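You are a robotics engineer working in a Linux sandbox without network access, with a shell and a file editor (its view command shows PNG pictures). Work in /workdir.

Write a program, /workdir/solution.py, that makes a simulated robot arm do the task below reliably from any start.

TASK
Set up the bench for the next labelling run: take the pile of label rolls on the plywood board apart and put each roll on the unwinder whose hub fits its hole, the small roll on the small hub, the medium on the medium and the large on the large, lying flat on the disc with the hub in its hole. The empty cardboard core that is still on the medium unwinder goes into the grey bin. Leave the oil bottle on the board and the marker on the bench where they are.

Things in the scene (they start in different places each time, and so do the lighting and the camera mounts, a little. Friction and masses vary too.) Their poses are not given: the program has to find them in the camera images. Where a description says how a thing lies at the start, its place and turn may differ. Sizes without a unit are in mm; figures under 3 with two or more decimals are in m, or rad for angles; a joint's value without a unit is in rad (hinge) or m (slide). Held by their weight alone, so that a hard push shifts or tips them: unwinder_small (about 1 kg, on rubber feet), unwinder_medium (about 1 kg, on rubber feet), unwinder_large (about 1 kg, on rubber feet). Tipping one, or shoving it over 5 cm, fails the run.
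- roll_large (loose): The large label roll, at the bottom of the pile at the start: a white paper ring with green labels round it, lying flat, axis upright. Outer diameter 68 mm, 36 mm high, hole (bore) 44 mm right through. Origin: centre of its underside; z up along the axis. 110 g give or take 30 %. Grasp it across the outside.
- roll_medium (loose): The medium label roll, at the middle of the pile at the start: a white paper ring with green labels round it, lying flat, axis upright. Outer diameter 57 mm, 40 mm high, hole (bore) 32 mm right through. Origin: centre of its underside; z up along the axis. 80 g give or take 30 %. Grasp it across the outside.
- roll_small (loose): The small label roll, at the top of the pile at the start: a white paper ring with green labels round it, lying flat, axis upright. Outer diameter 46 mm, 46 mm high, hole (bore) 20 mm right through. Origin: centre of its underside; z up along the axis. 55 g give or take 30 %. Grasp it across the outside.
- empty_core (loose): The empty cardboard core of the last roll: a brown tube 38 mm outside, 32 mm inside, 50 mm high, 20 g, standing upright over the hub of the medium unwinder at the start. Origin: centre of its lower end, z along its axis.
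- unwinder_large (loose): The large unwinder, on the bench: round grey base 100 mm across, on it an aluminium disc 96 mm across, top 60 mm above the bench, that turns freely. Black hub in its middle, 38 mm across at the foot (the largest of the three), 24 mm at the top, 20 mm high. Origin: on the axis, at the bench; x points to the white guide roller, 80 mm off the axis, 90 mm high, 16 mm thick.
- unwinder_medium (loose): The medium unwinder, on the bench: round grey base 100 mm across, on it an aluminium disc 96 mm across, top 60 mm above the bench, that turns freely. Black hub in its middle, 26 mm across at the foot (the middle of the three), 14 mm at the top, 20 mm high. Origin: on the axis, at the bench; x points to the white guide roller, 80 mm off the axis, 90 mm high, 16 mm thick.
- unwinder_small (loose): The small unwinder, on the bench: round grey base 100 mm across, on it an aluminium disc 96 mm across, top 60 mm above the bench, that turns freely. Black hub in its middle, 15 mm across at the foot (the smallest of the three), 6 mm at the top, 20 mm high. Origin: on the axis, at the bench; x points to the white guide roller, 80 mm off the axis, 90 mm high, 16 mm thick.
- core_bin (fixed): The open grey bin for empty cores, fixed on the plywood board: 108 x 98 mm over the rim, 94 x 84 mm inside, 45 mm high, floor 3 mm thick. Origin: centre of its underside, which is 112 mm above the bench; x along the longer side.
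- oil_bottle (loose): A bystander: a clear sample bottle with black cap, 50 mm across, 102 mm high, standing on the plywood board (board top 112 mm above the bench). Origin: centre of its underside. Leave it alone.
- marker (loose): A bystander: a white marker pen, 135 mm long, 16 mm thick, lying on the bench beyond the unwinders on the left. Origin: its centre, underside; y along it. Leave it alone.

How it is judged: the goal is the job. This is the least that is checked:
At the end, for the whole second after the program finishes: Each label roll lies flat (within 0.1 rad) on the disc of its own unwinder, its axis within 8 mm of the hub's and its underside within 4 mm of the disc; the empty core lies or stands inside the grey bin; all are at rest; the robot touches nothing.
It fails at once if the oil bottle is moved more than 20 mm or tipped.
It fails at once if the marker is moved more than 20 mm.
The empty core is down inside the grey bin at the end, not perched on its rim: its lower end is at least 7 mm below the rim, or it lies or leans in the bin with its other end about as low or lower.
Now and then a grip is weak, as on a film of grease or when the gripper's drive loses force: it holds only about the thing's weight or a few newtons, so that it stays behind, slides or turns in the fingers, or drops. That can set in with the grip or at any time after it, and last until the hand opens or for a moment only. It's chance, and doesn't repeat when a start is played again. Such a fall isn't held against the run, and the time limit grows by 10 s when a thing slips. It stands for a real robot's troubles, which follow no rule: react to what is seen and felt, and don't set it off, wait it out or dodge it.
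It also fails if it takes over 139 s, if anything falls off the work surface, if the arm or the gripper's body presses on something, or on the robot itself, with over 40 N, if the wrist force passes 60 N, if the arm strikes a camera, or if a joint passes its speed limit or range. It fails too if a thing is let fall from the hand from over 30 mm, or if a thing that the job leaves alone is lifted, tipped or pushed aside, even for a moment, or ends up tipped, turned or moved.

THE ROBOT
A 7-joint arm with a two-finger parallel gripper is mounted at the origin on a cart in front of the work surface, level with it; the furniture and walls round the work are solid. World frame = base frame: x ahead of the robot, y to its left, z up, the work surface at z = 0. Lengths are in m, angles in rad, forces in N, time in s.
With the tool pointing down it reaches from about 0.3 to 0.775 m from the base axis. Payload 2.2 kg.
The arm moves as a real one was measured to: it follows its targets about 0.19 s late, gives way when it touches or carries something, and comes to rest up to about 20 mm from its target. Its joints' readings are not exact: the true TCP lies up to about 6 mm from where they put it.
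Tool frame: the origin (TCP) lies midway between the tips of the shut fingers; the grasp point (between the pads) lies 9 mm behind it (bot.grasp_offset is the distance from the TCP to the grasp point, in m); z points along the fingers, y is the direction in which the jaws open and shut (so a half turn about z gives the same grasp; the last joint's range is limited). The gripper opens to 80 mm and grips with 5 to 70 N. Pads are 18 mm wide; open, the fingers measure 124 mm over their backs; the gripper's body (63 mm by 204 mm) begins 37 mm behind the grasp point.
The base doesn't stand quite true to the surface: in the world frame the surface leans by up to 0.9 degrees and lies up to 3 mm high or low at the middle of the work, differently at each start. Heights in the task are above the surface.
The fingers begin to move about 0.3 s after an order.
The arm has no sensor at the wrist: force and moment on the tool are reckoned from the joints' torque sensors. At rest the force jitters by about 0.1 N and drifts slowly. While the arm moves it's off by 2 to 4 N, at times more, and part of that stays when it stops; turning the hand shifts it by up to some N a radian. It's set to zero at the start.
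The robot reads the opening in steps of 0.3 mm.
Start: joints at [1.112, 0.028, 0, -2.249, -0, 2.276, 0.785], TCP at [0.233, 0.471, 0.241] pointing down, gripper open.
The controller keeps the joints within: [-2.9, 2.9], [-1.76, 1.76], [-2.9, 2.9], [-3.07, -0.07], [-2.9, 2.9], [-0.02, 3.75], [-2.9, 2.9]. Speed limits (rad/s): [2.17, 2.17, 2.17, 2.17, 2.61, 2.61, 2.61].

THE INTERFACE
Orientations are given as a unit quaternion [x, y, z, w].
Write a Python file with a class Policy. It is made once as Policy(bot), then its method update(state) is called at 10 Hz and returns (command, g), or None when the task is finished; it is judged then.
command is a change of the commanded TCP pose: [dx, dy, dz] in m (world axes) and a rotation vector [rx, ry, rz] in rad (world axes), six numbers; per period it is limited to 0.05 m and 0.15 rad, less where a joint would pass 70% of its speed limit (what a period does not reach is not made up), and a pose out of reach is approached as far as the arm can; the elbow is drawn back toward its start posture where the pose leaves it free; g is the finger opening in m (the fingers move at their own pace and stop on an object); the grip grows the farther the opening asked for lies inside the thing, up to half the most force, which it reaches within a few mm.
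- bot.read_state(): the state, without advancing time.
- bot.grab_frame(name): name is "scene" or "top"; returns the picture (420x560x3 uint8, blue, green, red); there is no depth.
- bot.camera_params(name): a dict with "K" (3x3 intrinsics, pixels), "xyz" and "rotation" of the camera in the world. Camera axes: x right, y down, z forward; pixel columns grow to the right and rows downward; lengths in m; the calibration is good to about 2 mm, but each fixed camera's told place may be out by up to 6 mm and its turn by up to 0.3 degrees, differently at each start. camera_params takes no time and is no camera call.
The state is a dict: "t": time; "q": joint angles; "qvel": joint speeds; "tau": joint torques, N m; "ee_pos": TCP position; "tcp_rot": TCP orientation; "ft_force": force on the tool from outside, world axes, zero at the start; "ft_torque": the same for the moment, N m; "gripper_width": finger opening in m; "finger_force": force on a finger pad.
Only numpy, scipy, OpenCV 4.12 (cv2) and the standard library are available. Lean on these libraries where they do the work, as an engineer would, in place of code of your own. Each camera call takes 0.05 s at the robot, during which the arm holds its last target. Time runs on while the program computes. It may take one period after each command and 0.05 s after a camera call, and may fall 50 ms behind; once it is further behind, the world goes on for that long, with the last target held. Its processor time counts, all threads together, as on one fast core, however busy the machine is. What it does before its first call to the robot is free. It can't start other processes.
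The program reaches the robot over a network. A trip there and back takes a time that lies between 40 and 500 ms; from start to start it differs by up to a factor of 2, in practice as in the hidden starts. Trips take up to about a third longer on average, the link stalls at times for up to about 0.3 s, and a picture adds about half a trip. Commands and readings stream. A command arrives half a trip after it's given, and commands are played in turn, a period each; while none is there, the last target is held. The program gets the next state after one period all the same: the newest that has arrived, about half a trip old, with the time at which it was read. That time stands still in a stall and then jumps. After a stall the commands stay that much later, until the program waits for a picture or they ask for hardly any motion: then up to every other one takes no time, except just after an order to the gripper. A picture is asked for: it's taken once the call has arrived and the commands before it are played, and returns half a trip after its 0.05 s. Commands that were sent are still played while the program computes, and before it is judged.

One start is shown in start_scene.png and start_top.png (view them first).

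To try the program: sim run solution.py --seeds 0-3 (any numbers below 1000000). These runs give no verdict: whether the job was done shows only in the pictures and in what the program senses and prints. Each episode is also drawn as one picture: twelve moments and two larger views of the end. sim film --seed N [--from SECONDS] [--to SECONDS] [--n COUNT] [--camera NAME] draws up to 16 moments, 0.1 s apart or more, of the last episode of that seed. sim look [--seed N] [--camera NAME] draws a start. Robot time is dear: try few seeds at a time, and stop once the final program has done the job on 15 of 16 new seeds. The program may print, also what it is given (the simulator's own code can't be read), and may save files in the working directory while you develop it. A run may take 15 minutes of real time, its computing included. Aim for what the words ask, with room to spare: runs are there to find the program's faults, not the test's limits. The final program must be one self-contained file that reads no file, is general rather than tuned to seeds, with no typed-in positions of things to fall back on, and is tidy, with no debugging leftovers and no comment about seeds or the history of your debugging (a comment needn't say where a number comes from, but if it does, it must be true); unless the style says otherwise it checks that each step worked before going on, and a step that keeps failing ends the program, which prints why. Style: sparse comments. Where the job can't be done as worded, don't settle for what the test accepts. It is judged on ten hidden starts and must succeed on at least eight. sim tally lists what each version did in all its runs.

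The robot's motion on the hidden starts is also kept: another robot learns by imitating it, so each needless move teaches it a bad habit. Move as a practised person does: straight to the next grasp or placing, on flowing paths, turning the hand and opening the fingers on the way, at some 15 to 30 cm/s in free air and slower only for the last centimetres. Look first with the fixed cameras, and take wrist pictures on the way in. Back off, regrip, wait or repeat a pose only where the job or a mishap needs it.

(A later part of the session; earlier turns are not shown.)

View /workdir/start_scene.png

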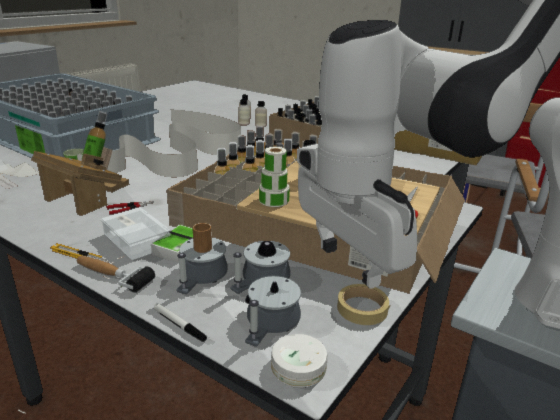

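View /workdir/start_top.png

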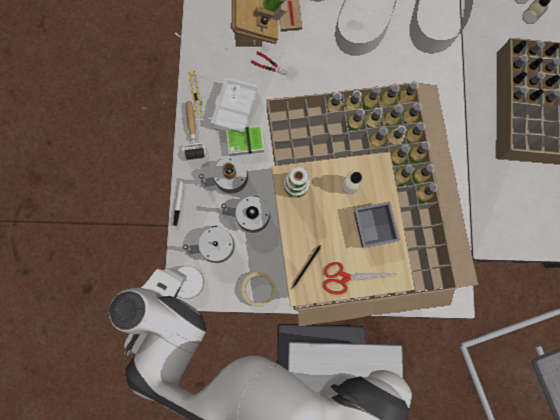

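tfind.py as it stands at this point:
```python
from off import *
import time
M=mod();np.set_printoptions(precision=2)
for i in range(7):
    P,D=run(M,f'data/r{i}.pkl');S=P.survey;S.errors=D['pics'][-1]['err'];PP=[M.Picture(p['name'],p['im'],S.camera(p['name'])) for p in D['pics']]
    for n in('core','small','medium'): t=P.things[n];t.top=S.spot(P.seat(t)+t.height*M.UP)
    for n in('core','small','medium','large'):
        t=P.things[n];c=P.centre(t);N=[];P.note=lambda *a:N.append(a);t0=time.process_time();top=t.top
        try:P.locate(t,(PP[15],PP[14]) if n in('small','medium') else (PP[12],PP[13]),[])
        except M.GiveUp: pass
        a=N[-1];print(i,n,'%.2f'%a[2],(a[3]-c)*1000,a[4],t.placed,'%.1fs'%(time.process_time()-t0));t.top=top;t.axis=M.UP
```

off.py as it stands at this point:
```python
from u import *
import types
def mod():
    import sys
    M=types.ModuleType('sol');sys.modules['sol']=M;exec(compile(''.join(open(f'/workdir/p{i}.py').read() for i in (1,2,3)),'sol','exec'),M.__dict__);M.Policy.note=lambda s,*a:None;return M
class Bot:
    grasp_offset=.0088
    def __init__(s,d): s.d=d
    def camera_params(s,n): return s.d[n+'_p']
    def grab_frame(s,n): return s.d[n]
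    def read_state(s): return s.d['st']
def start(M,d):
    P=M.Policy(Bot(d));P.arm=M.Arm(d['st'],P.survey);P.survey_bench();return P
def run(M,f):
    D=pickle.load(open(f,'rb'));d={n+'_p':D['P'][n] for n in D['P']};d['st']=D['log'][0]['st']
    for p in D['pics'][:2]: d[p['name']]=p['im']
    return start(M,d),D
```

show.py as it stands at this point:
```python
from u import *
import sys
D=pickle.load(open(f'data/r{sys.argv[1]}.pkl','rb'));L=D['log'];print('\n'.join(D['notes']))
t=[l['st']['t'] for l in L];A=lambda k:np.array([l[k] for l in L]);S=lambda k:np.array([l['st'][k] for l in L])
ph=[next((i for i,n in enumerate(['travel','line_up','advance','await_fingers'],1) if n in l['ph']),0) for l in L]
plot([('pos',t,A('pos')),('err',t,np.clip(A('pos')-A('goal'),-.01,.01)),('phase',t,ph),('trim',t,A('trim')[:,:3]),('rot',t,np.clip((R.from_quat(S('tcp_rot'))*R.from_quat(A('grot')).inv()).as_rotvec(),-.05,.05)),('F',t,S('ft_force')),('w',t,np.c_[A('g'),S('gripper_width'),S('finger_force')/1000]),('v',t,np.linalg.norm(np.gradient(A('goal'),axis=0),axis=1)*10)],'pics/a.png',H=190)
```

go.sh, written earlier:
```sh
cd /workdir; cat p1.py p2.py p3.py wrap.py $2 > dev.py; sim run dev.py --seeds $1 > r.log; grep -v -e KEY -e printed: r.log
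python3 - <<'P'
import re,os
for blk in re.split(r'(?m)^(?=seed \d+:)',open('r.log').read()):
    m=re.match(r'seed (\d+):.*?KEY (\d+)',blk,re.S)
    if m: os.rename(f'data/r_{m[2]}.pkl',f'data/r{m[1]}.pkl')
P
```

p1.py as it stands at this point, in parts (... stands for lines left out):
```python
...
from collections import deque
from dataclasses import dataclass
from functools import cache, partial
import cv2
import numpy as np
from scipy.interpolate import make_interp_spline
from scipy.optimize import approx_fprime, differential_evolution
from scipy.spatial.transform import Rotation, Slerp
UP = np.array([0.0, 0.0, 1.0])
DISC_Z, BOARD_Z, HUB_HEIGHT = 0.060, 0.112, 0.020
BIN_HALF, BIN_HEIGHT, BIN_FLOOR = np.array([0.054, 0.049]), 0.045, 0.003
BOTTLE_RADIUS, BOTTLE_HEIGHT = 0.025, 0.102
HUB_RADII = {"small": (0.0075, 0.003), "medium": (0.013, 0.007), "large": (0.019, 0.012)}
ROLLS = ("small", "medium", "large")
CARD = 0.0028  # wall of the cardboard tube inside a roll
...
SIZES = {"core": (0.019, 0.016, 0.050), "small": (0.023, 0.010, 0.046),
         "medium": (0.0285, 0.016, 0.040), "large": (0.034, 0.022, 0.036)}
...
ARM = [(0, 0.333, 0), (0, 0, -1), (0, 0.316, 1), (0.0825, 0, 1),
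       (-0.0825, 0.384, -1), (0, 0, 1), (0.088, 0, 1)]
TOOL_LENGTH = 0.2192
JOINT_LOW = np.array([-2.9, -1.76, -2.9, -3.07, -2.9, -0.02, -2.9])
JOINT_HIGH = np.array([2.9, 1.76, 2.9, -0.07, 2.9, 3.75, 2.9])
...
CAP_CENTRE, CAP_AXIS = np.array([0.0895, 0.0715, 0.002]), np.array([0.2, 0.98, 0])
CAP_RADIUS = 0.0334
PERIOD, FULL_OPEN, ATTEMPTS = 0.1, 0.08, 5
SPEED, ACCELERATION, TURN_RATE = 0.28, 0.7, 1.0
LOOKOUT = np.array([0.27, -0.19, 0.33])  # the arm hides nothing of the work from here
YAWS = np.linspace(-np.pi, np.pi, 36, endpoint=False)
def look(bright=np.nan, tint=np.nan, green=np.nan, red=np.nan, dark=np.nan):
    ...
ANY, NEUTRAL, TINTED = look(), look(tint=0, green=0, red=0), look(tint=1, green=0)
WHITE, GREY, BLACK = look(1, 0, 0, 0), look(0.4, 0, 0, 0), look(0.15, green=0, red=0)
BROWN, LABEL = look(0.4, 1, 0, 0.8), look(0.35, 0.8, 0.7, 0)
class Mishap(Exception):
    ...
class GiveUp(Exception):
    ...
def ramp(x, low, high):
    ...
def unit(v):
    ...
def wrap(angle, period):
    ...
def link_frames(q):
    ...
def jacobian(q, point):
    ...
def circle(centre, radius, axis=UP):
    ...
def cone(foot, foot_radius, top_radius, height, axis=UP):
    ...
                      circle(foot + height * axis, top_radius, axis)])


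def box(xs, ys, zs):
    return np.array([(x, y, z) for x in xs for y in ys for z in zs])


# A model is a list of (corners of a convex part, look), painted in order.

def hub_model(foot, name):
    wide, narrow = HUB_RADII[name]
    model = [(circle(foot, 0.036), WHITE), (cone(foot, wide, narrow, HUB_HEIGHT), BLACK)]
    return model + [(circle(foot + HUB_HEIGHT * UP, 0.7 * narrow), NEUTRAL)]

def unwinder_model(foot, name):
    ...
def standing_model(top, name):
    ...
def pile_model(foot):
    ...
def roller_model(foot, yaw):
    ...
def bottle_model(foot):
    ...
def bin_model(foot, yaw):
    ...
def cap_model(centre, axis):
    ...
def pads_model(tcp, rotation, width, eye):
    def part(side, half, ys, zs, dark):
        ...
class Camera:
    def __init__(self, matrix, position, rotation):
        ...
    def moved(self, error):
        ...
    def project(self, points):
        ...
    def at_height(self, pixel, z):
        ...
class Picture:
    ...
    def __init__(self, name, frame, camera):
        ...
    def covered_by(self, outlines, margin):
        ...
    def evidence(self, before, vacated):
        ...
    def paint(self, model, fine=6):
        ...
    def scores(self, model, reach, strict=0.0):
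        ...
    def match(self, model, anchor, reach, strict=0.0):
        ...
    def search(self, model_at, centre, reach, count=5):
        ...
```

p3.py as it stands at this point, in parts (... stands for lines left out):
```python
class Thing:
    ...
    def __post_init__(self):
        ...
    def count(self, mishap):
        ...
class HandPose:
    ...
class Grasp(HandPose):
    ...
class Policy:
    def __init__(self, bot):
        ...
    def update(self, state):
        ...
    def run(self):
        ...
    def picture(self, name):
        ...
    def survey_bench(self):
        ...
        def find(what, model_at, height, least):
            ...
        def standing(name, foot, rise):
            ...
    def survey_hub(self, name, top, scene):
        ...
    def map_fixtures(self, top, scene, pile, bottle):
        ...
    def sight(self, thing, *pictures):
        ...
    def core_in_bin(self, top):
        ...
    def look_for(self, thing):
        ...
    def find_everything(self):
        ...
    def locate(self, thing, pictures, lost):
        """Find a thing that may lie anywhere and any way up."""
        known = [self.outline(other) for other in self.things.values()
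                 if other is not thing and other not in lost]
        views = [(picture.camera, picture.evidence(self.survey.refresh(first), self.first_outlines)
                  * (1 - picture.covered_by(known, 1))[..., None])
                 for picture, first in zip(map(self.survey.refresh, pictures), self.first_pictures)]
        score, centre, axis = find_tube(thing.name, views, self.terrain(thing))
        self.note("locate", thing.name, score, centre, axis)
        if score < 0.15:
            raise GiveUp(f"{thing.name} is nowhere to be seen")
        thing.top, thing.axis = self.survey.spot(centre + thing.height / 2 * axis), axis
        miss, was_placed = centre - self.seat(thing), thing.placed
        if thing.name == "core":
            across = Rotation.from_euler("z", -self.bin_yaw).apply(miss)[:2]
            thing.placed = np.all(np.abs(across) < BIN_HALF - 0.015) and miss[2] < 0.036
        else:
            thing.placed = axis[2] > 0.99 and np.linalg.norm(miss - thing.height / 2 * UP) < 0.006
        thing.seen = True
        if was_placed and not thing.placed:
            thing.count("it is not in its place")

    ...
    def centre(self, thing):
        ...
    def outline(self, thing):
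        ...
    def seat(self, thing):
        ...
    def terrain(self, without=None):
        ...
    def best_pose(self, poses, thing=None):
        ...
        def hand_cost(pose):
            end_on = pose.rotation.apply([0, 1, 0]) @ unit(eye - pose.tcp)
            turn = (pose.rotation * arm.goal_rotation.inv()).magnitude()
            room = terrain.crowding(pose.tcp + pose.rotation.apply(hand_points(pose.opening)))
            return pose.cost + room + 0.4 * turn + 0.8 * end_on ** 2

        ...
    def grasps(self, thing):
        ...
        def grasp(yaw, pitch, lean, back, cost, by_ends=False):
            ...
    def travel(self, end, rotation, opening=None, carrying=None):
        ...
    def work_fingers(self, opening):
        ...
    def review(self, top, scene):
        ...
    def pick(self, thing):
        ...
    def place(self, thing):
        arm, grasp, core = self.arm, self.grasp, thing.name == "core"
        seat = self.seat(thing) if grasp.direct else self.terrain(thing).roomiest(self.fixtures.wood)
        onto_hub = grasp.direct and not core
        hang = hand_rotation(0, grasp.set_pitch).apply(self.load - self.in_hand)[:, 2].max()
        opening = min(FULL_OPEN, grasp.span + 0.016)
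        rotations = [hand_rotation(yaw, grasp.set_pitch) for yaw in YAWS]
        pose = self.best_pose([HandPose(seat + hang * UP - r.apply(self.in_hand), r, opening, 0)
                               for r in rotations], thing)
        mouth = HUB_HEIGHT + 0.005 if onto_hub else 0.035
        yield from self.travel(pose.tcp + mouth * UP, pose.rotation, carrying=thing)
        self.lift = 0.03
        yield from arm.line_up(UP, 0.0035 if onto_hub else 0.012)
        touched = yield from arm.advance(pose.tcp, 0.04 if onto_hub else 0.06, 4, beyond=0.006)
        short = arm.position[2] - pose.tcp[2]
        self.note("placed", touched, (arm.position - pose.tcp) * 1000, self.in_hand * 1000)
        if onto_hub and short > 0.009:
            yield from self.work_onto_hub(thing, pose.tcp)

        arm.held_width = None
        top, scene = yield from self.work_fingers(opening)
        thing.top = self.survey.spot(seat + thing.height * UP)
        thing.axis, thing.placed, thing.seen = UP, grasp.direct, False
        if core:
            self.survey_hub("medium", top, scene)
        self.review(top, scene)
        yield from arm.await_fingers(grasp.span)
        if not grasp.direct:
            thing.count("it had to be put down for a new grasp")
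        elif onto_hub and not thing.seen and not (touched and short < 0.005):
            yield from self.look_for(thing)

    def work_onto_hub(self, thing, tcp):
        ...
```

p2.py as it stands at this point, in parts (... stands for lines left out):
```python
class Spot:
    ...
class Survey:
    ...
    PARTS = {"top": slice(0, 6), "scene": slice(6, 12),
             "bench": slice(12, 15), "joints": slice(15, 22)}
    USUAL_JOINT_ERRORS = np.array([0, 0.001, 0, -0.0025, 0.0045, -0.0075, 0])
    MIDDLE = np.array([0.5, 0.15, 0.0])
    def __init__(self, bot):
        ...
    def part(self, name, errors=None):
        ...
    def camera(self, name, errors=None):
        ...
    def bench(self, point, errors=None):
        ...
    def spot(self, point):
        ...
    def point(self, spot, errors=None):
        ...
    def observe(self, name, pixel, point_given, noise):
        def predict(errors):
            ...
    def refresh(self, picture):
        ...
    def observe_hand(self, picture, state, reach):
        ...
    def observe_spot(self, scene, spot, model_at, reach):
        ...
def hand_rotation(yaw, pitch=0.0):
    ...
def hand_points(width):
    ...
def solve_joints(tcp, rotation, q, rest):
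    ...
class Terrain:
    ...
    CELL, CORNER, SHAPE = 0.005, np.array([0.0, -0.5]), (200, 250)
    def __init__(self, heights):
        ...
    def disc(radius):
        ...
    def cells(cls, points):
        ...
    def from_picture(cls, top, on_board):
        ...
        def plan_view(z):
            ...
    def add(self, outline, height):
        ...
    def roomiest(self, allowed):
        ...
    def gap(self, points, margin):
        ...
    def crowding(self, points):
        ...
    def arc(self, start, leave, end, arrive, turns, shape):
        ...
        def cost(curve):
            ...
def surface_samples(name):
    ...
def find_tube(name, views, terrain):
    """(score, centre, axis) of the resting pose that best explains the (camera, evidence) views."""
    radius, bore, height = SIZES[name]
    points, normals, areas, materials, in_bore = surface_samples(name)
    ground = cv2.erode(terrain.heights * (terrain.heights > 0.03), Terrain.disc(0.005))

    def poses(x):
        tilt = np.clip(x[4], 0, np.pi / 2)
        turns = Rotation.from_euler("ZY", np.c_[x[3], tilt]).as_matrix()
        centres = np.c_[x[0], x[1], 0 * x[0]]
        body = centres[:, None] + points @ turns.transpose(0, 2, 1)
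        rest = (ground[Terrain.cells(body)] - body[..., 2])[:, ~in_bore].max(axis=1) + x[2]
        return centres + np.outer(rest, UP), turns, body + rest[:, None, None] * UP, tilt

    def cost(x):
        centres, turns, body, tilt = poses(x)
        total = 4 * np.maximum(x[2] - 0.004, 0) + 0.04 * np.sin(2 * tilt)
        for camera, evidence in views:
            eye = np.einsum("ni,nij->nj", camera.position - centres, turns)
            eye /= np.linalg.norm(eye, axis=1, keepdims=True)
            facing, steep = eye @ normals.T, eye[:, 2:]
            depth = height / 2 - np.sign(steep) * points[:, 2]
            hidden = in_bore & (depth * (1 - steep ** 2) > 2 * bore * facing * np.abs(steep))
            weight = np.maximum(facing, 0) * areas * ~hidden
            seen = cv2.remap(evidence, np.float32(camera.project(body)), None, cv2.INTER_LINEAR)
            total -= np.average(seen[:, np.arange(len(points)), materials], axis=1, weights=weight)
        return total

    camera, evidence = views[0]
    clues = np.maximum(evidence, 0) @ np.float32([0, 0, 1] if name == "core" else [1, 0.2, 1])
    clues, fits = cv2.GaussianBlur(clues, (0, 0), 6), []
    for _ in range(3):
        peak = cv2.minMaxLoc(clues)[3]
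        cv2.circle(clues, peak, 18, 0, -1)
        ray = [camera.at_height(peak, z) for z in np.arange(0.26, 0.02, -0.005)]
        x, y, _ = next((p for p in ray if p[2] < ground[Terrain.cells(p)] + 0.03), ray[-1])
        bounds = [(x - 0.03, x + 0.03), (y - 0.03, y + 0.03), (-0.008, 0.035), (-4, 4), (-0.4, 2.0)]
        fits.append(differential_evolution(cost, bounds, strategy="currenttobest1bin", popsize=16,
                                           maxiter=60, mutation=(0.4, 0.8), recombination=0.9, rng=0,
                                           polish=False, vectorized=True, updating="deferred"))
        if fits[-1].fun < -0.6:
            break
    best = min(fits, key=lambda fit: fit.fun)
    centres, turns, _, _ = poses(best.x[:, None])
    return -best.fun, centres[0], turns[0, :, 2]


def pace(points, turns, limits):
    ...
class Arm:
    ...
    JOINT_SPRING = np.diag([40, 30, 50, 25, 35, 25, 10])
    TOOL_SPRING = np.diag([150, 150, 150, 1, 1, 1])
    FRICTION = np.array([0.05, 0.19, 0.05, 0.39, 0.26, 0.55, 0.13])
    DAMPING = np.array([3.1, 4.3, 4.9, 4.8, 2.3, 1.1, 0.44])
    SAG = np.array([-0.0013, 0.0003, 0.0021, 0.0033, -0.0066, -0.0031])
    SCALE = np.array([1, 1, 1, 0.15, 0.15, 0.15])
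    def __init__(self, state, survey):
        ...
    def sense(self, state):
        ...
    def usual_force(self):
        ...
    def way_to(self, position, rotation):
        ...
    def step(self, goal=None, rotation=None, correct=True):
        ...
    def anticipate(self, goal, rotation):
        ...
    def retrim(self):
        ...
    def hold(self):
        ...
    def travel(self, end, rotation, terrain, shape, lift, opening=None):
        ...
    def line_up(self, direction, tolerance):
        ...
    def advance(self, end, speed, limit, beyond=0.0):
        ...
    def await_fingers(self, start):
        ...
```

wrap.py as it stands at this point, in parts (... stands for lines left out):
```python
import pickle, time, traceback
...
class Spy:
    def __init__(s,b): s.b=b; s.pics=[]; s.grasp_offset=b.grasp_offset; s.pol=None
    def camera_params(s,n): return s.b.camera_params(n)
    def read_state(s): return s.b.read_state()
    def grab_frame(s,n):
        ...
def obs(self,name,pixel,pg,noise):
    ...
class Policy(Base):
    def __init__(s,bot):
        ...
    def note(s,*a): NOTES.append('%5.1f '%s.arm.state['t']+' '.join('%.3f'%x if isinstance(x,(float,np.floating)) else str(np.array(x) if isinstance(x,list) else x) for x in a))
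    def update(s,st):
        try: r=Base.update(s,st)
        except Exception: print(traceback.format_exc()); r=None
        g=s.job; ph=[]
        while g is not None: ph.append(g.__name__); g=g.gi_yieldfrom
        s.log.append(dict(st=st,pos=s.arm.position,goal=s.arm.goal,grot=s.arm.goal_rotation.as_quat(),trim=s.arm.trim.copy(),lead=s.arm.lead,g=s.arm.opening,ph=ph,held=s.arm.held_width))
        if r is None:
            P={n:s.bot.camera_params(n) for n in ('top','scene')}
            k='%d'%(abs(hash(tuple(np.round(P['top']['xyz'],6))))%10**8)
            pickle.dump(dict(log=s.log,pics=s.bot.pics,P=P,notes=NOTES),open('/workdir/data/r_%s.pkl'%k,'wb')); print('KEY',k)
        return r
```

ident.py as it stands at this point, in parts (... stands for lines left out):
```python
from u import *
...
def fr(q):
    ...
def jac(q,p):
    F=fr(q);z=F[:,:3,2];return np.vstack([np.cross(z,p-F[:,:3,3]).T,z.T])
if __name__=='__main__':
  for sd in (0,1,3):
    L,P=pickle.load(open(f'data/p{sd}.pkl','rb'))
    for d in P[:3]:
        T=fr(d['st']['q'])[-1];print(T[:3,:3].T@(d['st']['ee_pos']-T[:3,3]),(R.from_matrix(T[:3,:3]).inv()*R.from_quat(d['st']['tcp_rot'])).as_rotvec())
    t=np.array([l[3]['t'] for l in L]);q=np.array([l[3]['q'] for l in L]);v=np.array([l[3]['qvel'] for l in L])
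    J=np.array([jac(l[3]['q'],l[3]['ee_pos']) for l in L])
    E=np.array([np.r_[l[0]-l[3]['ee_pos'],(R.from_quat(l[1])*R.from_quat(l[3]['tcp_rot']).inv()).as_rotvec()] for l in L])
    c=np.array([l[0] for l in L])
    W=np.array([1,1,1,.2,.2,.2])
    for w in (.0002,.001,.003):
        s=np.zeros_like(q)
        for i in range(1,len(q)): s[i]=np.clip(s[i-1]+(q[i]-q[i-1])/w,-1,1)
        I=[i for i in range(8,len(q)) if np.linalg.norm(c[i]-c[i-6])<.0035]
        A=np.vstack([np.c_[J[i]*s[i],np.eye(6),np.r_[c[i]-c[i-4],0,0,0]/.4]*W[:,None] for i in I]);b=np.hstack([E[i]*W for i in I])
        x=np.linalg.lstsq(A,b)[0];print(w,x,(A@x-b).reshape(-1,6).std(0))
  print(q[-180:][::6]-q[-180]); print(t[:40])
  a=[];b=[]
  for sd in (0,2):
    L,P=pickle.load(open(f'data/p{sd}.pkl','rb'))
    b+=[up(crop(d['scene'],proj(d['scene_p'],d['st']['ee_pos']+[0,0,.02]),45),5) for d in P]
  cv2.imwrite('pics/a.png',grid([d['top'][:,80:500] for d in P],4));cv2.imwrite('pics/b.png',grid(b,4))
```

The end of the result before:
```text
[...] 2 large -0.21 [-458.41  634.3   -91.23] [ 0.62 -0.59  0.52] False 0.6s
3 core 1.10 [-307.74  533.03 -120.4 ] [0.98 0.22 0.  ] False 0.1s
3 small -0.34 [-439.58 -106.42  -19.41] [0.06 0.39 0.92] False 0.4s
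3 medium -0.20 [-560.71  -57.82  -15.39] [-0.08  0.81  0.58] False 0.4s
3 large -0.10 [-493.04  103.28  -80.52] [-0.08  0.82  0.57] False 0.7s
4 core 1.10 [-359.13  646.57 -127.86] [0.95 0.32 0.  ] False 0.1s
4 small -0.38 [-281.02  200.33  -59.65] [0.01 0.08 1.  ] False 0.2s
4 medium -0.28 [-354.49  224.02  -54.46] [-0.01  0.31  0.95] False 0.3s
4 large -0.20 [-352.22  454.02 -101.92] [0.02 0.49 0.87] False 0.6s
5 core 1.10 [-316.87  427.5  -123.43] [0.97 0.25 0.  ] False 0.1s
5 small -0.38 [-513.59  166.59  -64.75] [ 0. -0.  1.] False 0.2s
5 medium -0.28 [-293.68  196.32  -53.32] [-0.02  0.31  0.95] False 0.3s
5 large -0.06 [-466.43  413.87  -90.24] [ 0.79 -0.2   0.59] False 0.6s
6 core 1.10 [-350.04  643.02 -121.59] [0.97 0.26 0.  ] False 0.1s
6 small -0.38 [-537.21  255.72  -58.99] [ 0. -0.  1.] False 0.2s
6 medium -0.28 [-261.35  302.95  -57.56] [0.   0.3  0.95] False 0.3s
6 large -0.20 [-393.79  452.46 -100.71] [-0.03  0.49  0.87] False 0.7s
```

```bash
cd /workdir; python3 - <<'E'
s=open('p1.py').read()
s=s.replace('''# A model is a list''','''def arm_outlines(q):
    joints, girth = link_frames(q)[:, :3, 3], cone(-0.09 * UP, 0.11, 0.11, 0.18)
    return [np.vstack([a + girth, b + girth]) for a, b in zip(joints, joints[1:])]


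# A model is a list''')
open('p1.py','w').write(s)
s=open('p3.py').read()
a=s.index("        views = [(picture");b=s.index("        score, centre, axis")
s=s[:a]+'''        views = []
        for picture, first, blind in zip(pictures, self.first_pictures, (arm_outlines(self.arm.rest), [])):
            evidence = self.survey.refresh(picture).evidence(first, self.first_outlines)
            evidence[picture.covered_by(known + blind, 1) > 0] = -0.05
            views.append((picture.camera, evidence))
'''+s[b:]
s=s.replace("0.4 * turn + 0.8 * end_on","0.8 * turn + 1.6 * end_on").replace("grasp.span + 0.016","grasp.span + (0.01 if core else 0.016)")
open('p3.py','w').write(s)
E
python3 tfind.py
```

```text
0 core 1.40 [-3.28  1.33 -0.91] [-0.09  0.11  0.99] True 0.2s
0 small 0.50 [-562.05 -508.46  -65.72] [0.13 0.27 0.95] False 0.3s
0 medium 0.45 [-429.7  -558.48  -59.18] [0.13 0.29 0.95] False 0.3s
0 large 0.23 [-303.68   10.42    0.02] [0.05 0.14 0.99] False 0.5s
1 core 0.75 [-0.95  2.96  2.9 ] [-0.14  0.08  0.99] True 0.2s
1 small 0.69 [-509.75 -599.48  -53.87] [0.19 0.31 0.93] False 0.1s
1 medium 0.65 [-622.35 -568.16  -50.15] [0.18 0.32 0.93] False 0.1s
1 large 1.09 [-0.75  0.75 -0.13] [-0.  0.  1.] False 0.1s
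2 core 0.64 [ 1.21  1.6  -9.28] [-0.16  0.01  0.99] True 0.1s
2 small 0.57 [-297.55 -454.7   -65.38] [0.11 0.22 0.97] False 0.3s
2 medium 0.49 [-431.66 -500.38  -63.95] [0.11 0.23 0.97] False 0.3s
2 large 0.97 [ 1.88 -1.92 -3.38] [-0.  0.  1.] False 0.4s
3 core 1.17 [-3.35  2.33 19.35] [-0.13  0.13  0.98] False 0.2s
3 small 0.26 [-299.02 -466.77  -30.37] [0.02 0.23 0.97] False 0.5s
3 medium 0.16 [-428.23 -427.19  -51.81] [0.03 0.23 0.97] False 0.4s
3 large 0.36 [-243.82  -49.09   -5.17] [-0.06  0.09  0.99] False 0.5s
4 core 1.34 [-0.67  0.45  5.83] [-0.09  0.11  0.99] True 0.2s
4 small 0.46 [  69.16 -267.08  104.06] [-0.14  0.11  0.98] False 0.5s
4 medium 0.38 [ -63.63 -261.02  106.66] [-0.14  0.11  0.98] False 0.6s
4 large 0.35 [-213.32   14.76    4.42] [-0.    0.06  1.  ] False 0.5s
5 core 0.67 [-0.09  0.7  -4.38] [-0.1   0.05  0.99] True 0.2s
5 small -0.11 [-175.39 -384.44   58.48] [ 0.22 -0.05  0.97] False 0.5s
5 medium -0.02 [  46.74 -348.71   74.87] [0.31 0.6  0.74] False 0.6s
5 large 0.53 [0.26 1.3  7.97] [-0.08  0.12  0.99] False 0.5s
6 core 0.43 [ 4.61 -3.55 -8.33] [-0.16  0.2   0.97] True 0.6s
6 small 0.38 [-211.39 -156.13   68.72] [-0.12  0.03  0.99] False 0.5s
6 medium 0.34 [  15.48 -119.75   83.  ] [-0.12  0.04  0.99] False 0.6s
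6 large 0.19 [-270.08  -29.08    3.99] [0.04 0.09 1.  ] False 0.4s
```

```bash
cd /workdir; python3 - <<'E'
s=open('p1.py').read().replace("cone(-0.09 * UP, 0.11, 0.11, 0.18)","cone(-0.1 * UP, 0.08, 0.07, 0.17)");open('p1.py','w').write(s)
s=open('p2.py').read()
s=s.replace("total -= np.average(seen[:, np.arange(len(points)), materials], axis=1, weights=weight)","total -= np.sum(seen[:, np.arange(len(points)), materials] * weight, axis=1) / usual_area")
s=s.replace("    ground = cv2","    usual_area = 0.17 * areas.sum()\n    ground = cv2").replace("[1, 0.2, 1]","[1, 0, 1]").replace("np.maximum(evidence, 0) @","np.maximum(evidence - 0.15, 0) @")
open('p2.py','w').write(s)
s=open('p3.py').read()
s=s.replace("        views = []\n",'        views, arms = [], arm_outlines(self.arm.rest) + arm_outlines(self.arm.state["q"])\n').replace("(arm_outlines(self.arm.rest), [])","(arms, [])")
open('p3.py','w').write(s)
s=open('wrap.py').read()
s=s.replace("    def update(s,st):","""    def locate(s,thing,pics,lost):
        s.cases.append(dict(n=len(s.bot.pics),name=thing.name,lost=[t.name for t in lost],st=s.arm.state,err=s.survey.errors.copy(),things={t.name:(t.top.pixel,t.top.height,t.axis,t.placed) for t in s.things.values()}))
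        return Base.locate(s,thing,pics,lost)
    def update(s,st):""").replace("s.log=[];","s.log=[]; s.cases=[];").replace("notes=NOTES","notes=NOTES,cases=s.cases")
open('wrap.py','w').write(s)
E
cat > fault.py <<'E'

B2=Policy
class Policy(B2):
    done=None
    def update(s,st):
        if s.done is None: s.done=set(); s.n=0; s.o=0; s.rng=np.random.default_rng(int(s.bot.camera_params('top')['xyz'][0]*1e6)); s.at=s.rng.integers(1,18)
        r=B2.update(s,st); h=s.arm.held_width
        if h and h not in s.done:
            s.n+=1
            if s.n>=s.at: s.done.add(h); s.note('DROP',s.n); s.n=0; s.o=3; s.w=h+.005; s.at=s.rng.integers(1,18)
        if s.o and r is not None: s.o-=1; r=(r[0],s.w)
        return r
E
cat > cases.py <<'E'
from off import *
import sys,time
M=mod();np.set_printoptions(precision=3);o=[]
for f in sys.argv[1:]:
    P,D=run(M,f);S=P.survey
    for c in D['cases']:
        S.errors=c['err'];P.arm.sense(c['st']);raw=[D['pics'][c['n']-k] for k in(1,2)];PP=[M.Picture(p['name'],p['im'],S.camera(p['name'])) for p in raw]
        for n,(px,h,ax,pl) in c['things'].items(): t=P.things[n];t.top=M.Spot(px,h);t.axis=ax;t.placed=pl;t.mishaps=0
        N=[];P.note=lambda *a:N.append(a);t=P.things[c['name']];t0=time.process_time()
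        try:
            P.locate(t,PP,[P.things[n] for n in c['lost']]);g=None if t.placed else P.best_pose(P.grasps(t),t);g=g and (N[-1][2:],round(g.set_pitch,2),g.direct)
        except M.GiveUp as e: g=e
        print(len(o),f,*N[0][1:],t.placed,g,'%.1fs'%(time.process_time()-t0));row=[]
        for p,pc in zip(raw,PP):
            ce,ax=N[0][3:5];uv=np.round(pc.camera.project(ce));im=up(crop(p['im'],uv,37),4)
            for e in(-1,1):cv2.polylines(im,[np.int32((pc.camera.project(M.circle(ce+e*ax*t.height/2,t.radius,ax))-uv+37.5)*4)],True,(255,0,255))
            row.append(im)
        im=np.hstack(row+[raw[0]['im'][60:360,150:450]]);cv2.putText(im,str(len(o))+t.name,(3,15),0,.6,(0,0,255),2);o.append(im)
cv2.imwrite('pics/b.png',grid(o,2))
E
bash go.sh 7-10 fault.py; mkdir -p data/f1; for i in 7 8 9 10; do cp data/r$i.pkl data/f1; echo == $i; python3 show.py $i|grep -v -e obs; done; python3 cases.py data/f1/*
```

View /workdir/pics/b.png

```text
seed 7: ran (28.44 s, 2.19 s of it while the program computed)
  peaks (forces smoothed over 0.04 s; joint_speed as a share of its limit): {'wrist_N': 7.6, 'joint_speed': 0.37}
    core: it slipped out of the fingers
    small: it slipped out of the fingers
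    Stopped: small is nowhere to be seen.
seed 8: ran (58.18 s, 2.02 s of it while the program computed)
  peaks (forces smoothed over 0.04 s; joint_speed as a share of its limit): {'wrist_N': 2.2, 'joint_speed': 0.69}
    core: it slipped out of the fingers
    core: the fingers did not close on it
    core: the fingers did not close on it
    core: the fingers did not close on it
    core: the fingers did not close on it
    Stopped: core failed 5 times, last because the fingers did not close on it.
seed 9: ran (60.58 s, 2.09 s of it while the program computed)
  peaks (forces smoothed over 0.04 s; joint_speed as a share of its limit): {'wrist_N': 1.59, 'joint_speed': 0.7}
    core: it slipped out of the fingers
    core: the fingers did not close on it
    core: the fingers did not close on it
    core: the fingers did not close on it
    core: the fingers did not close on it
    Stopped: core failed 5 times, last because the fingers did not close on it.
seed 10: ran (60.66 s, 2.07 s of it while the program computed)
  peaks (forces smoothed over 0.04 s; joint_speed as a share of its limit): {'wrist_N': 2.12, 'joint_speed': 0.7}
    core: it slipped out of the fingers
    core: the fingers did not close on it
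    core: the fingers did not close on it
    core: the fingers did not close on it
    core: the fingers did not close on it
    Stopped: core failed 5 times, last because the fingers did not close on it.
seed 7 drawn, picture: /workdir/pics/film_37_7.png
seed 8 drawn, picture: /workdir/pics/film_37_8.png
seed 9 drawn, picture: /workdir/pics/film_37_9.png
seed 10 drawn, picture: /workdir/pics/film_37_10.png
4 run
== 7
  0.0 sight core top 0.723 [-0.642 -0.346  0.   ]
  0.0 sight small top 0.834 [-1.611 -1.311  0.   ]
  0.0 pose [0.514 0.353 0.087] [1.571 0.   ] 0.890 [0.027 0.027 0.027]
  5.2 grip 0.036 34.892 [-1.044  0.745  0.539]
  5.2 pose [ 0.463 -0.07   0.141] [1.92 0.  ] 2.008 [ 0.029  0.002 -0.016]
  5.5 DROP 4
  6.6 sight core scene 0.762 [ 1.326 -2.361  0.   ]
  6.6 pose [0.515 0.35  0.088] [1.92 0.  ] 0.465 [0.028 0.028 0.008]
 10.0 grip 0.038 34.884 [-0.446  1.71  -0.468]
 10.0 pose [ 0.463 -0.069  0.14 ] [1.92 0.  ] 3.676 [ 0.028 -0.017 -0.017]
 14.7 placed True [-0.205 -0.168 -4.654] [-1.429 -0.    -0.476]
 14.8 bin 0
 15.5 pose [0.474 0.074 0.209] [1.92 0.  ] 0.036 [0.061 0.021 0.021]
 17.9 bin 84
 18.7 grip 0.044 34.851 [-0.222 -0.606 -0.486]
 18.7 pose [0.635 0.308 0.084] [2.094 0.   ] 0.227 [0.024 0.024 0.018]
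 19.0 DROP 4
 20.1 sight small scene 0.076 [ 29.05  -24.517   0.   ]
 20.1 pose [ 0.27 -0.19  0.33] [1.92 0.  ] 0.129 [0.251 0.218 0.218]
 23.2 bin 132
 23.2 sight small top 0.420 [-6.064  4.615  0.   ]
 23.2 sight medium top 0.837 [-1.715 -1.161  0.   ]
 23.2 sight large top 0.405 [-0.031  1.99   0.   ]
 23.2 locate small 0.038 [-0.048  0.395  0.023] [-0.05   0.019  0.999]
== 8
  0.0 sight core top 0.827 [0.563 0.266 0.   ]
  0.0 sight small top 0.929 [ 0.715 -0.189  0.   ]
  0.0 pose [0.39  0.336 0.087] [1.571 0.   ] 0.692 [0.027 0.027 0.027]
  5.4 grip 0.036 34.972 [-1.341 -0.872  1.363]
  5.4 pose [ 0.445 -0.074  0.142] [1.571 0.   ] 1.853 [ 0.03   0.003 -0.015]
  6.2 DROP 9
  7.9 sight core scene 0.290 [ 16.262 -13.996   0.   ]
  7.9 pose [ 0.27 -0.19  0.33] [1.571 0.   ] 0.086 [0.218 0.218 0.218]
  9.9 sight core top 0.054 [4.896 0.048 0.   ]
  9.9 sight small top 0.974 [0.076 0.003 0.   ]
  9.9 sight medium top 0.307 [-0.23  -0.946  0.   ]
  9.9 sight large top 0.280 [-1.989  0.033  0.   ]
  9.9 locate core 1.243 [0.035 0.556 0.023] [ 0.739 -0.632  0.234]
  9.9 pose [0.035 0.556 0.018] [2.434 0.   ] 4.231 [0.002 0.002 0.002]
 17.0 grip 0.027 0.000 [ 0.257 -0.256  8.22 ]
 19.1 sight core scene 0.000 [ 7.099 -2.764  0.   ]
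 19.1 pose [ 0.27 -0.19  0.33] [2.094 0.   ] 0.393 [0.218 0.218 0.218]
 23.1 sight core top 0.007 [-16.986 -15.268   0.   ]
 23.1 sight small top 0.976 [0.027 0.003 0.   ]
 23.1 sight medium top 0.307 [-0.225 -0.944  0.   ]
 23.1 sight large top 0.278 [-1.966 -0.     0.   ]
 23.1 locate core 1.250 [0.036 0.557 0.023] [ 0.758 -0.611  0.228]
 23.1 pose [0.036 0.557 0.018] [2.463 0.   ] 3.764 [0.002 0.002 0.002]
 29.9 grip 0.027 0.000 [-0.199 -0.408  8.894]
 32.0 sight core scene 0.000 [ 7.109 -2.754  0.   ]
 32.0 pose [ 0.27 -0.19  0.33] [2.094 0.   ] 0.417 [0.218 0.218 0.218]
 35.9 sight core top 0.006 [-16.988 -15.269   0.   ]
 35.9 sight small top 0.977 [-0.004  0.005  0.   ]
 35.9 sight medium top 0.309 [-0.202 -0.936  0.   ]
 35.9 sight large top 0.275 [-1.948  0.003  0.   ]
 35.9 locate core 1.244 [0.037 0.556 0.024] [-0.059 -0.96   0.273]
 35.9 pose [0.037 0.556 0.019] [1.509 0.   ] 2.606 [0.003 0.003 0.003]
 43.0 grip 0.026 0.000 [-0.473 -0.708 10.067]
 45.3 sight core scene 0.000 [ 6.883 -2.853  0.   ]
 45.3 pose [ 0.27 -0.19  0.33] [1.571 0.   ] 0.135 [0.218 0.218 0.218]
 49.1 sight core top 0.011 [ 14.03  -13.781   0.   ]
 49.1 sight small top 0.976 [ 0.009 -0.005  0.   ]
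 49.1 sight medium top 0.307 [-0.209 -0.95   0.   ]
 49.1 sight large top 0.275 [-1.955  0.003  0.   ]
 49.1 locate core 1.250 [0.036 0.557 0.023] [ 0.758 -0.611  0.228]
 49.1 pose [0.036 0.557 0.018] [2.463 0.   ] 4.183 [0.002 0.002 0.002]
 56.8 grip 0.028 0.000 [ 1.84  -0.577  4.   ]
== 9
  0.0 sight core top 0.858 [-0.403  0.541  0.   ]
  0.0 sight small top 0.921 [0.205 0.699 0.   ]
  0.0 pose [0.509 0.368 0.085] [2.094 0.   ] 0.816 [0.025 0.025 0.025]
  5.1 grip 0.037 34.998 [-1.432  0.643 -0.359]
  5.1 pose [ 0.49  -0.021  0.14 ] [1.047 0.   ] 5.966 [ 0.028 -0.017 -0.032]
  6.6 DROP 16
  8.3 sight core scene 0.100 [  4.618 -24.4     0.   ]
  8.3 pose [ 0.27 -0.19  0.33] [1.571 0.   ] 0.493 [0.218 0.218 0.218]
 10.5 sight core top 0.002 [10.155 -3.115  0.   ]
 10.5 sight small top 0.949 [0.274 0.15  0.   ]
 10.5 sight medium top 0.351 [-0.033  2.47   0.   ]
 10.5 sight large top 0.200 [-2.065 -1.13   0.   ]
 10.5 locate core 1.253 [0.035 0.561 0.023] [ 0.785 -0.572  0.236]
 10.5 pose [0.035 0.561 0.018] [2.512 0.   ] 3.772 [0.002 0.002 0.002]
 18.5 grip 0.027 0.000 [-0.276  0.348  6.157]
 20.6 sight core scene 0.000 [ 6.854 -3.486  0.   ]
 20.6 pose [ 0.27 -0.19  0.33] [2.094 0.   ] 0.473 [0.218 0.218 0.218]
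 24.5 sight core top 0.005 [14.415 15.758  0.   ]
 24.5 sight small top 0.956 [0.048 0.037 0.   ]
 24.5 sight medium top 0.351 [-0.042  2.491  0.   ]
 24.5 sight large top 0.199 [-2.076 -1.132  0.   ]
 24.5 locate core 1.240 [0.039 0.562 0.02 ] [ 0.055 -0.965  0.256]
 24.5 pose [0.039 0.562 0.015] [1.628 0.   ] 6.410 [-0.001 -0.001 -0.001]
 32.5 grip 0.029 0.000 [ 2.827 -0.412  2.304]
 34.0 sight core scene 0.000 [ 6.684 -3.562  0.   ]
 34.0 pose [ 0.27 -0.19  0.33] [1.745 0.   ] 0.097 [0.218 0.218 0.218]
 37.9 sight core top 0.009 [-12.366 -16.489   0.   ]
 37.9 sight small top 0.950 [ 0.017 -0.002  0.   ]
 37.9 sight medium top 0.359 [0.039 2.504 0.   ]
 37.9 sight large top 0.203 [-2.051 -1.084  0.   ]
 37.9 locate core 1.243 [0.03  0.552 0.021] [-0.132 -0.949  0.285]
 37.9 pose [0.03  0.552 0.017] [1.432 0.   ] 5.028 [0.001 0.001 0.001]
 45.5 grip 0.027 0.000 [ 0.875 -1.068  6.518]
 47.6 sight core scene 0.000 [ 6.548 -3.663  0.   ]
 47.6 pose [ 0.27 -0.19  0.33] [1.571 0.   ] 0.184 [0.218 0.218 0.218]
 51.5 sight core top 0.010 [ 3.331 -9.08   0.   ]
 51.5 sight small top 0.950 [ 0.003 -0.002  0.   ]
 51.5 sight medium top 0.358 [0.011 2.514 0.   ]
 51.5 sight large top 0.206 [-2.079 -1.056  0.   ]
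 51.5 locate core 1.242 [0.034 0.561 0.02 ] [-0.227 -0.927  0.299]
 51.5 pose [0.034 0.561 0.015] [1.33 0.  ] 6.265 [-0.001 -0.001 -0.001]
 59.2 grip 0.027 0.000 [ 1.022 -0.54   4.942]
== 10
  0.0 sight core top 0.740 [-0.387 -0.387  0.   ]
  0.0 sight small top 0.965 [ 0.187 -2.263  0.   ]
  0.0 pose [0.538 0.401 0.088] [1.92 0.  ] 0.989 [0.028 0.028 0.008]
  5.2 grip 0.036 34.987 [-1.009  0.389 -0.634]
  5.2 pose [ 0.572 -0.005  0.141] [0.698 0.   ] 4.116 [ 0.029  0.002 -0.016]
  5.5 DROP 5
  7.7 sight core scene 0.000 [  9.605 -16.117   0.   ]
  7.7 pose [ 0.27 -0.19  0.33] [1.571 0.   ] 0.429 [0.218 0.218 0.218]
 10.5 sight core top 0.000 [14.515 13.801  0.   ]
 10.5 sight small top 0.972 [0.059 0.07  0.   ]
 10.5 sight medium top 0.323 [-1.702 -2.007  0.   ]
 10.5 sight large top 0.208 [ 10.349 -11.03    0.   ]
 10.5 locate core 1.235 [0.027 0.568 0.017] [ 0.728 -0.654  0.208]
 10.5 pose [0.027 0.568 0.012] [2.41 0.  ] 9.803 [-0.004 -0.004 -0.004]
 18.2 grip 0.027 0.000 [ 0.561 -0.881  5.95 ]
 20.2 sight core scene 0.000 [ 6.894 -2.599  0.   ]
 20.2 pose [ 0.27 -0.19  0.33] [2.094 0.   ] 0.378 [0.218 0.218 0.218]
 24.2 sight core top 0.008 [-16.338 -16.77    0.   ]
 24.2 sight small top 0.977 [0.017 0.014 0.   ]
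 24.2 sight medium top 0.326 [-1.752 -1.977  0.   ]
 24.2 sight large top 0.211 [ 10.367 -11.039   0.   ]
 24.2 locate core 1.234 [0.022 0.564 0.018] [ 0.865 -0.502  0.   ]
 24.2 pose [0.022 0.564 0.013] [2.616 0.   ] 8.457 [-0.003 -0.003 -0.003]
 31.9 grip 0.026 0.000 [ 2.969 -0.636  1.767]
 34.1 sight core scene 0.000 [ 6.884 -2.551  0.   ]
 34.1 pose [ 0.27 -0.19  0.33] [2.094 0.   ] 0.543 [0.218 0.218 0.218]
 38.1 sight core top 0.010 [-16.367 -15.531   0.   ]
 38.1 sight small top 0.977 [-0.005  0.004  0.   ]
 38.1 sight medium top 0.325 [-1.752 -2.021  0.   ]
 38.1 sight large top 0.210 [ 10.358 -11.085   0.   ]
 38.1 locate core 1.249 [0.027 0.563 0.026] [-0.118 -0.958  0.26 ]
 38.1 pose [0.027 0.563 0.021] [1.448 0.   ] 1.840 [0.005 0.005 0.005]
 45.7 grip 0.027 0.000 [-0.811 -1.764  9.012]
 47.8 sight core scene 0.000 [ 6.612 -2.75   0.   ]
 47.8 pose [ 0.27 -0.19  0.33] [1.571 0.   ] 0.181 [0.218 0.218 0.218]
 51.7 sight core top 0.011 [ 10.71  -11.106   0.   ]
 51.7 sight small top 0.977 [ 0.003 -0.002  0.   ]
 51.7 sight medium top 0.325 [-1.77 -1.95  0.  ]
 51.7 sight large top 0.211 [ 10.344 -11.057   0.   ]
 51.7 locate core 1.235 [0.027 0.567 0.017] [ 0.728 -0.654  0.208]
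 51.7 pose [0.027 0.567 0.012] [2.41 0.  ] 9.785 [-0.004 -0.004 -0.004]
 59.3 grip 0.027 0.000 [ 1.077 -0.677  6.087]
0 data/f1/r10.pkl core 1.2350875398043133 [0.027 0.568 0.017] [ 0.728 -0.654  0.208] False ((array([2.41, 0.  ]), np.float64(10.169551540051552), [np.float64(-0.003633939863969024), np.float64(-0.003633939863969024), np.float64(-0.003633939863969024)]), np.float64(-0.21), True) 0.1s
1 data/f1/r10.pkl core 1.2337697780505956 [0.022 0.564 0.018] [ 0.865 -0.502  0.   ] False ((array([2.616, 0.   ]), np.float64(9.24335357556911), [np.float64(-0.0030683396944536194), np.float64(-0.0030683396944536194), np.float64(-0.0030683396944536194)]), np.float64(0.0), True) 0.1s
2 data/f1/r10.pkl core 1.2494820094857053 [0.027 0.563 0.026] [-0.118 -0.958  0.26 ] False ((array([1.448, 0.   ]), np.float64(1.5925031938961651), [np.float64(0.005004875183827487), np.float64(0.005004875183827487), np.float64(0.005004875183827487)]), np.float64(-0.26), True) 0.1s
3 data/f1/r10.pkl core 1.2352056669635936 [0.027 0.567 0.017] [ 0.728 -0.654  0.208] False ((array([2.41, 0.  ]), np.float64(10.152475847009931), [np.float64(-0.0036168619996125723), np.float64(-0.0036168619996125723), np.float64(-0.0036168619996125723)]), np.float64(-0.21), True) 0.1s
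4 data/f1/r7.pkl small 0.037945376920468066 [-0.048  0.395  0.023] [-0.05   0.019  0.999] False small is nowhere to be seen 0.6s
5 data/f1/r8.pkl core 1.2428119804889108 [0.035 0.556 0.023] [ 0.739 -0.632  0.234] False ((array([2.434, 0.   ]), np.float64(4.598169554670014), [np.float64(0.0018432622211771651), np.float64(0.0018432622211771651), np.float64(0.0018432622211771651)]), np.float64(-0.24), True) 0.1s
6 data/f1/r8.pkl core 1.2501234255847853 [0.036 0.557 0.023] [ 0.758 -0.611  0.228] False ((array([2.463, 0.   ]), np.float64(4.549938280267469), [np.float64(0.001909932095169993), np.float64(0.001909932095169993), np.float64(0.001909932095169993)]), np.float64(-0.23), True) 0.1s
7 data/f1/r8.pkl core 1.2442029906665024 [0.037 0.556 0.024] [-0.059 -0.96   0.273] False ((array([1.509, 0.   ]), np.float64(2.4556432324868043), [np.float64(0.003187772577680534), np.float64(0.003187772577680534), np.float64(0.003187772577680534)]), np.float64(-0.28), True) 0.1s
8 data/f1/r8.pkl core 1.2501764806562057 [0.036 0.557 0.023] [ 0.758 -0.611  0.228] False ((array([2.463, 0.   ]), np.float64(4.549912767518807), [np.float64(0.0019098273365877397), np.float64(0.0019098273365877397), np.float64(0.0019098273365877397)]), np.float64(-0.23), True) 0.1s
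9 data/f1/r9.pkl core 1.2529897788422848 [0.035 0.561 0.023] [ 0.785 -0.572  0.236] False ((array([2.512, 0.   ]), np.float64(4.138722756083368), [np.float64(0.002447887294501419), np.float64(0.002447887294501419), np.float64(0.002447887294501419)]), np.float64(-0.24), True) 0.1s
10 data/f1/r9.pkl core 1.2400186185045319 [0.039 0.562 0.02 ] [ 0.055 -0.965  0.256] False ((array([1.628, 0.   ]), np.float64(6.449543989608374), [np.float64(-0.0007693359329331989), np.float64(-0.0007693359329331989), np.float64(-0.0007693359329331989)]), np.float64(-0.26), True) 0.1s
11 data/f1/r9.pkl core 1.2433520472497603 [0.03  0.552 0.021] [-0.132 -0.949  0.285] False ((array([1.432, 0.   ]), np.float64(5.034366018299234), [np.float64(0.0005557177826120696), np.float64(0.0005557177826120696), np.float64(0.0005557177826120696)]), np.float64(-0.29), True) 0.1s
12 data/f1/r9.pkl core 1.2416684904310895 [0.034 0.561 0.02 ] [-0.227 -0.927  0.299] False ((array([1.33, 0.  ]), np.float64(6.247780269702186), [np.float64(-0.0006216152237991761), np.float64(-0.0006216152237991761), np.float64(-0.0006216152237991761)]), np.float64(-0.3), True) 0.1s
```

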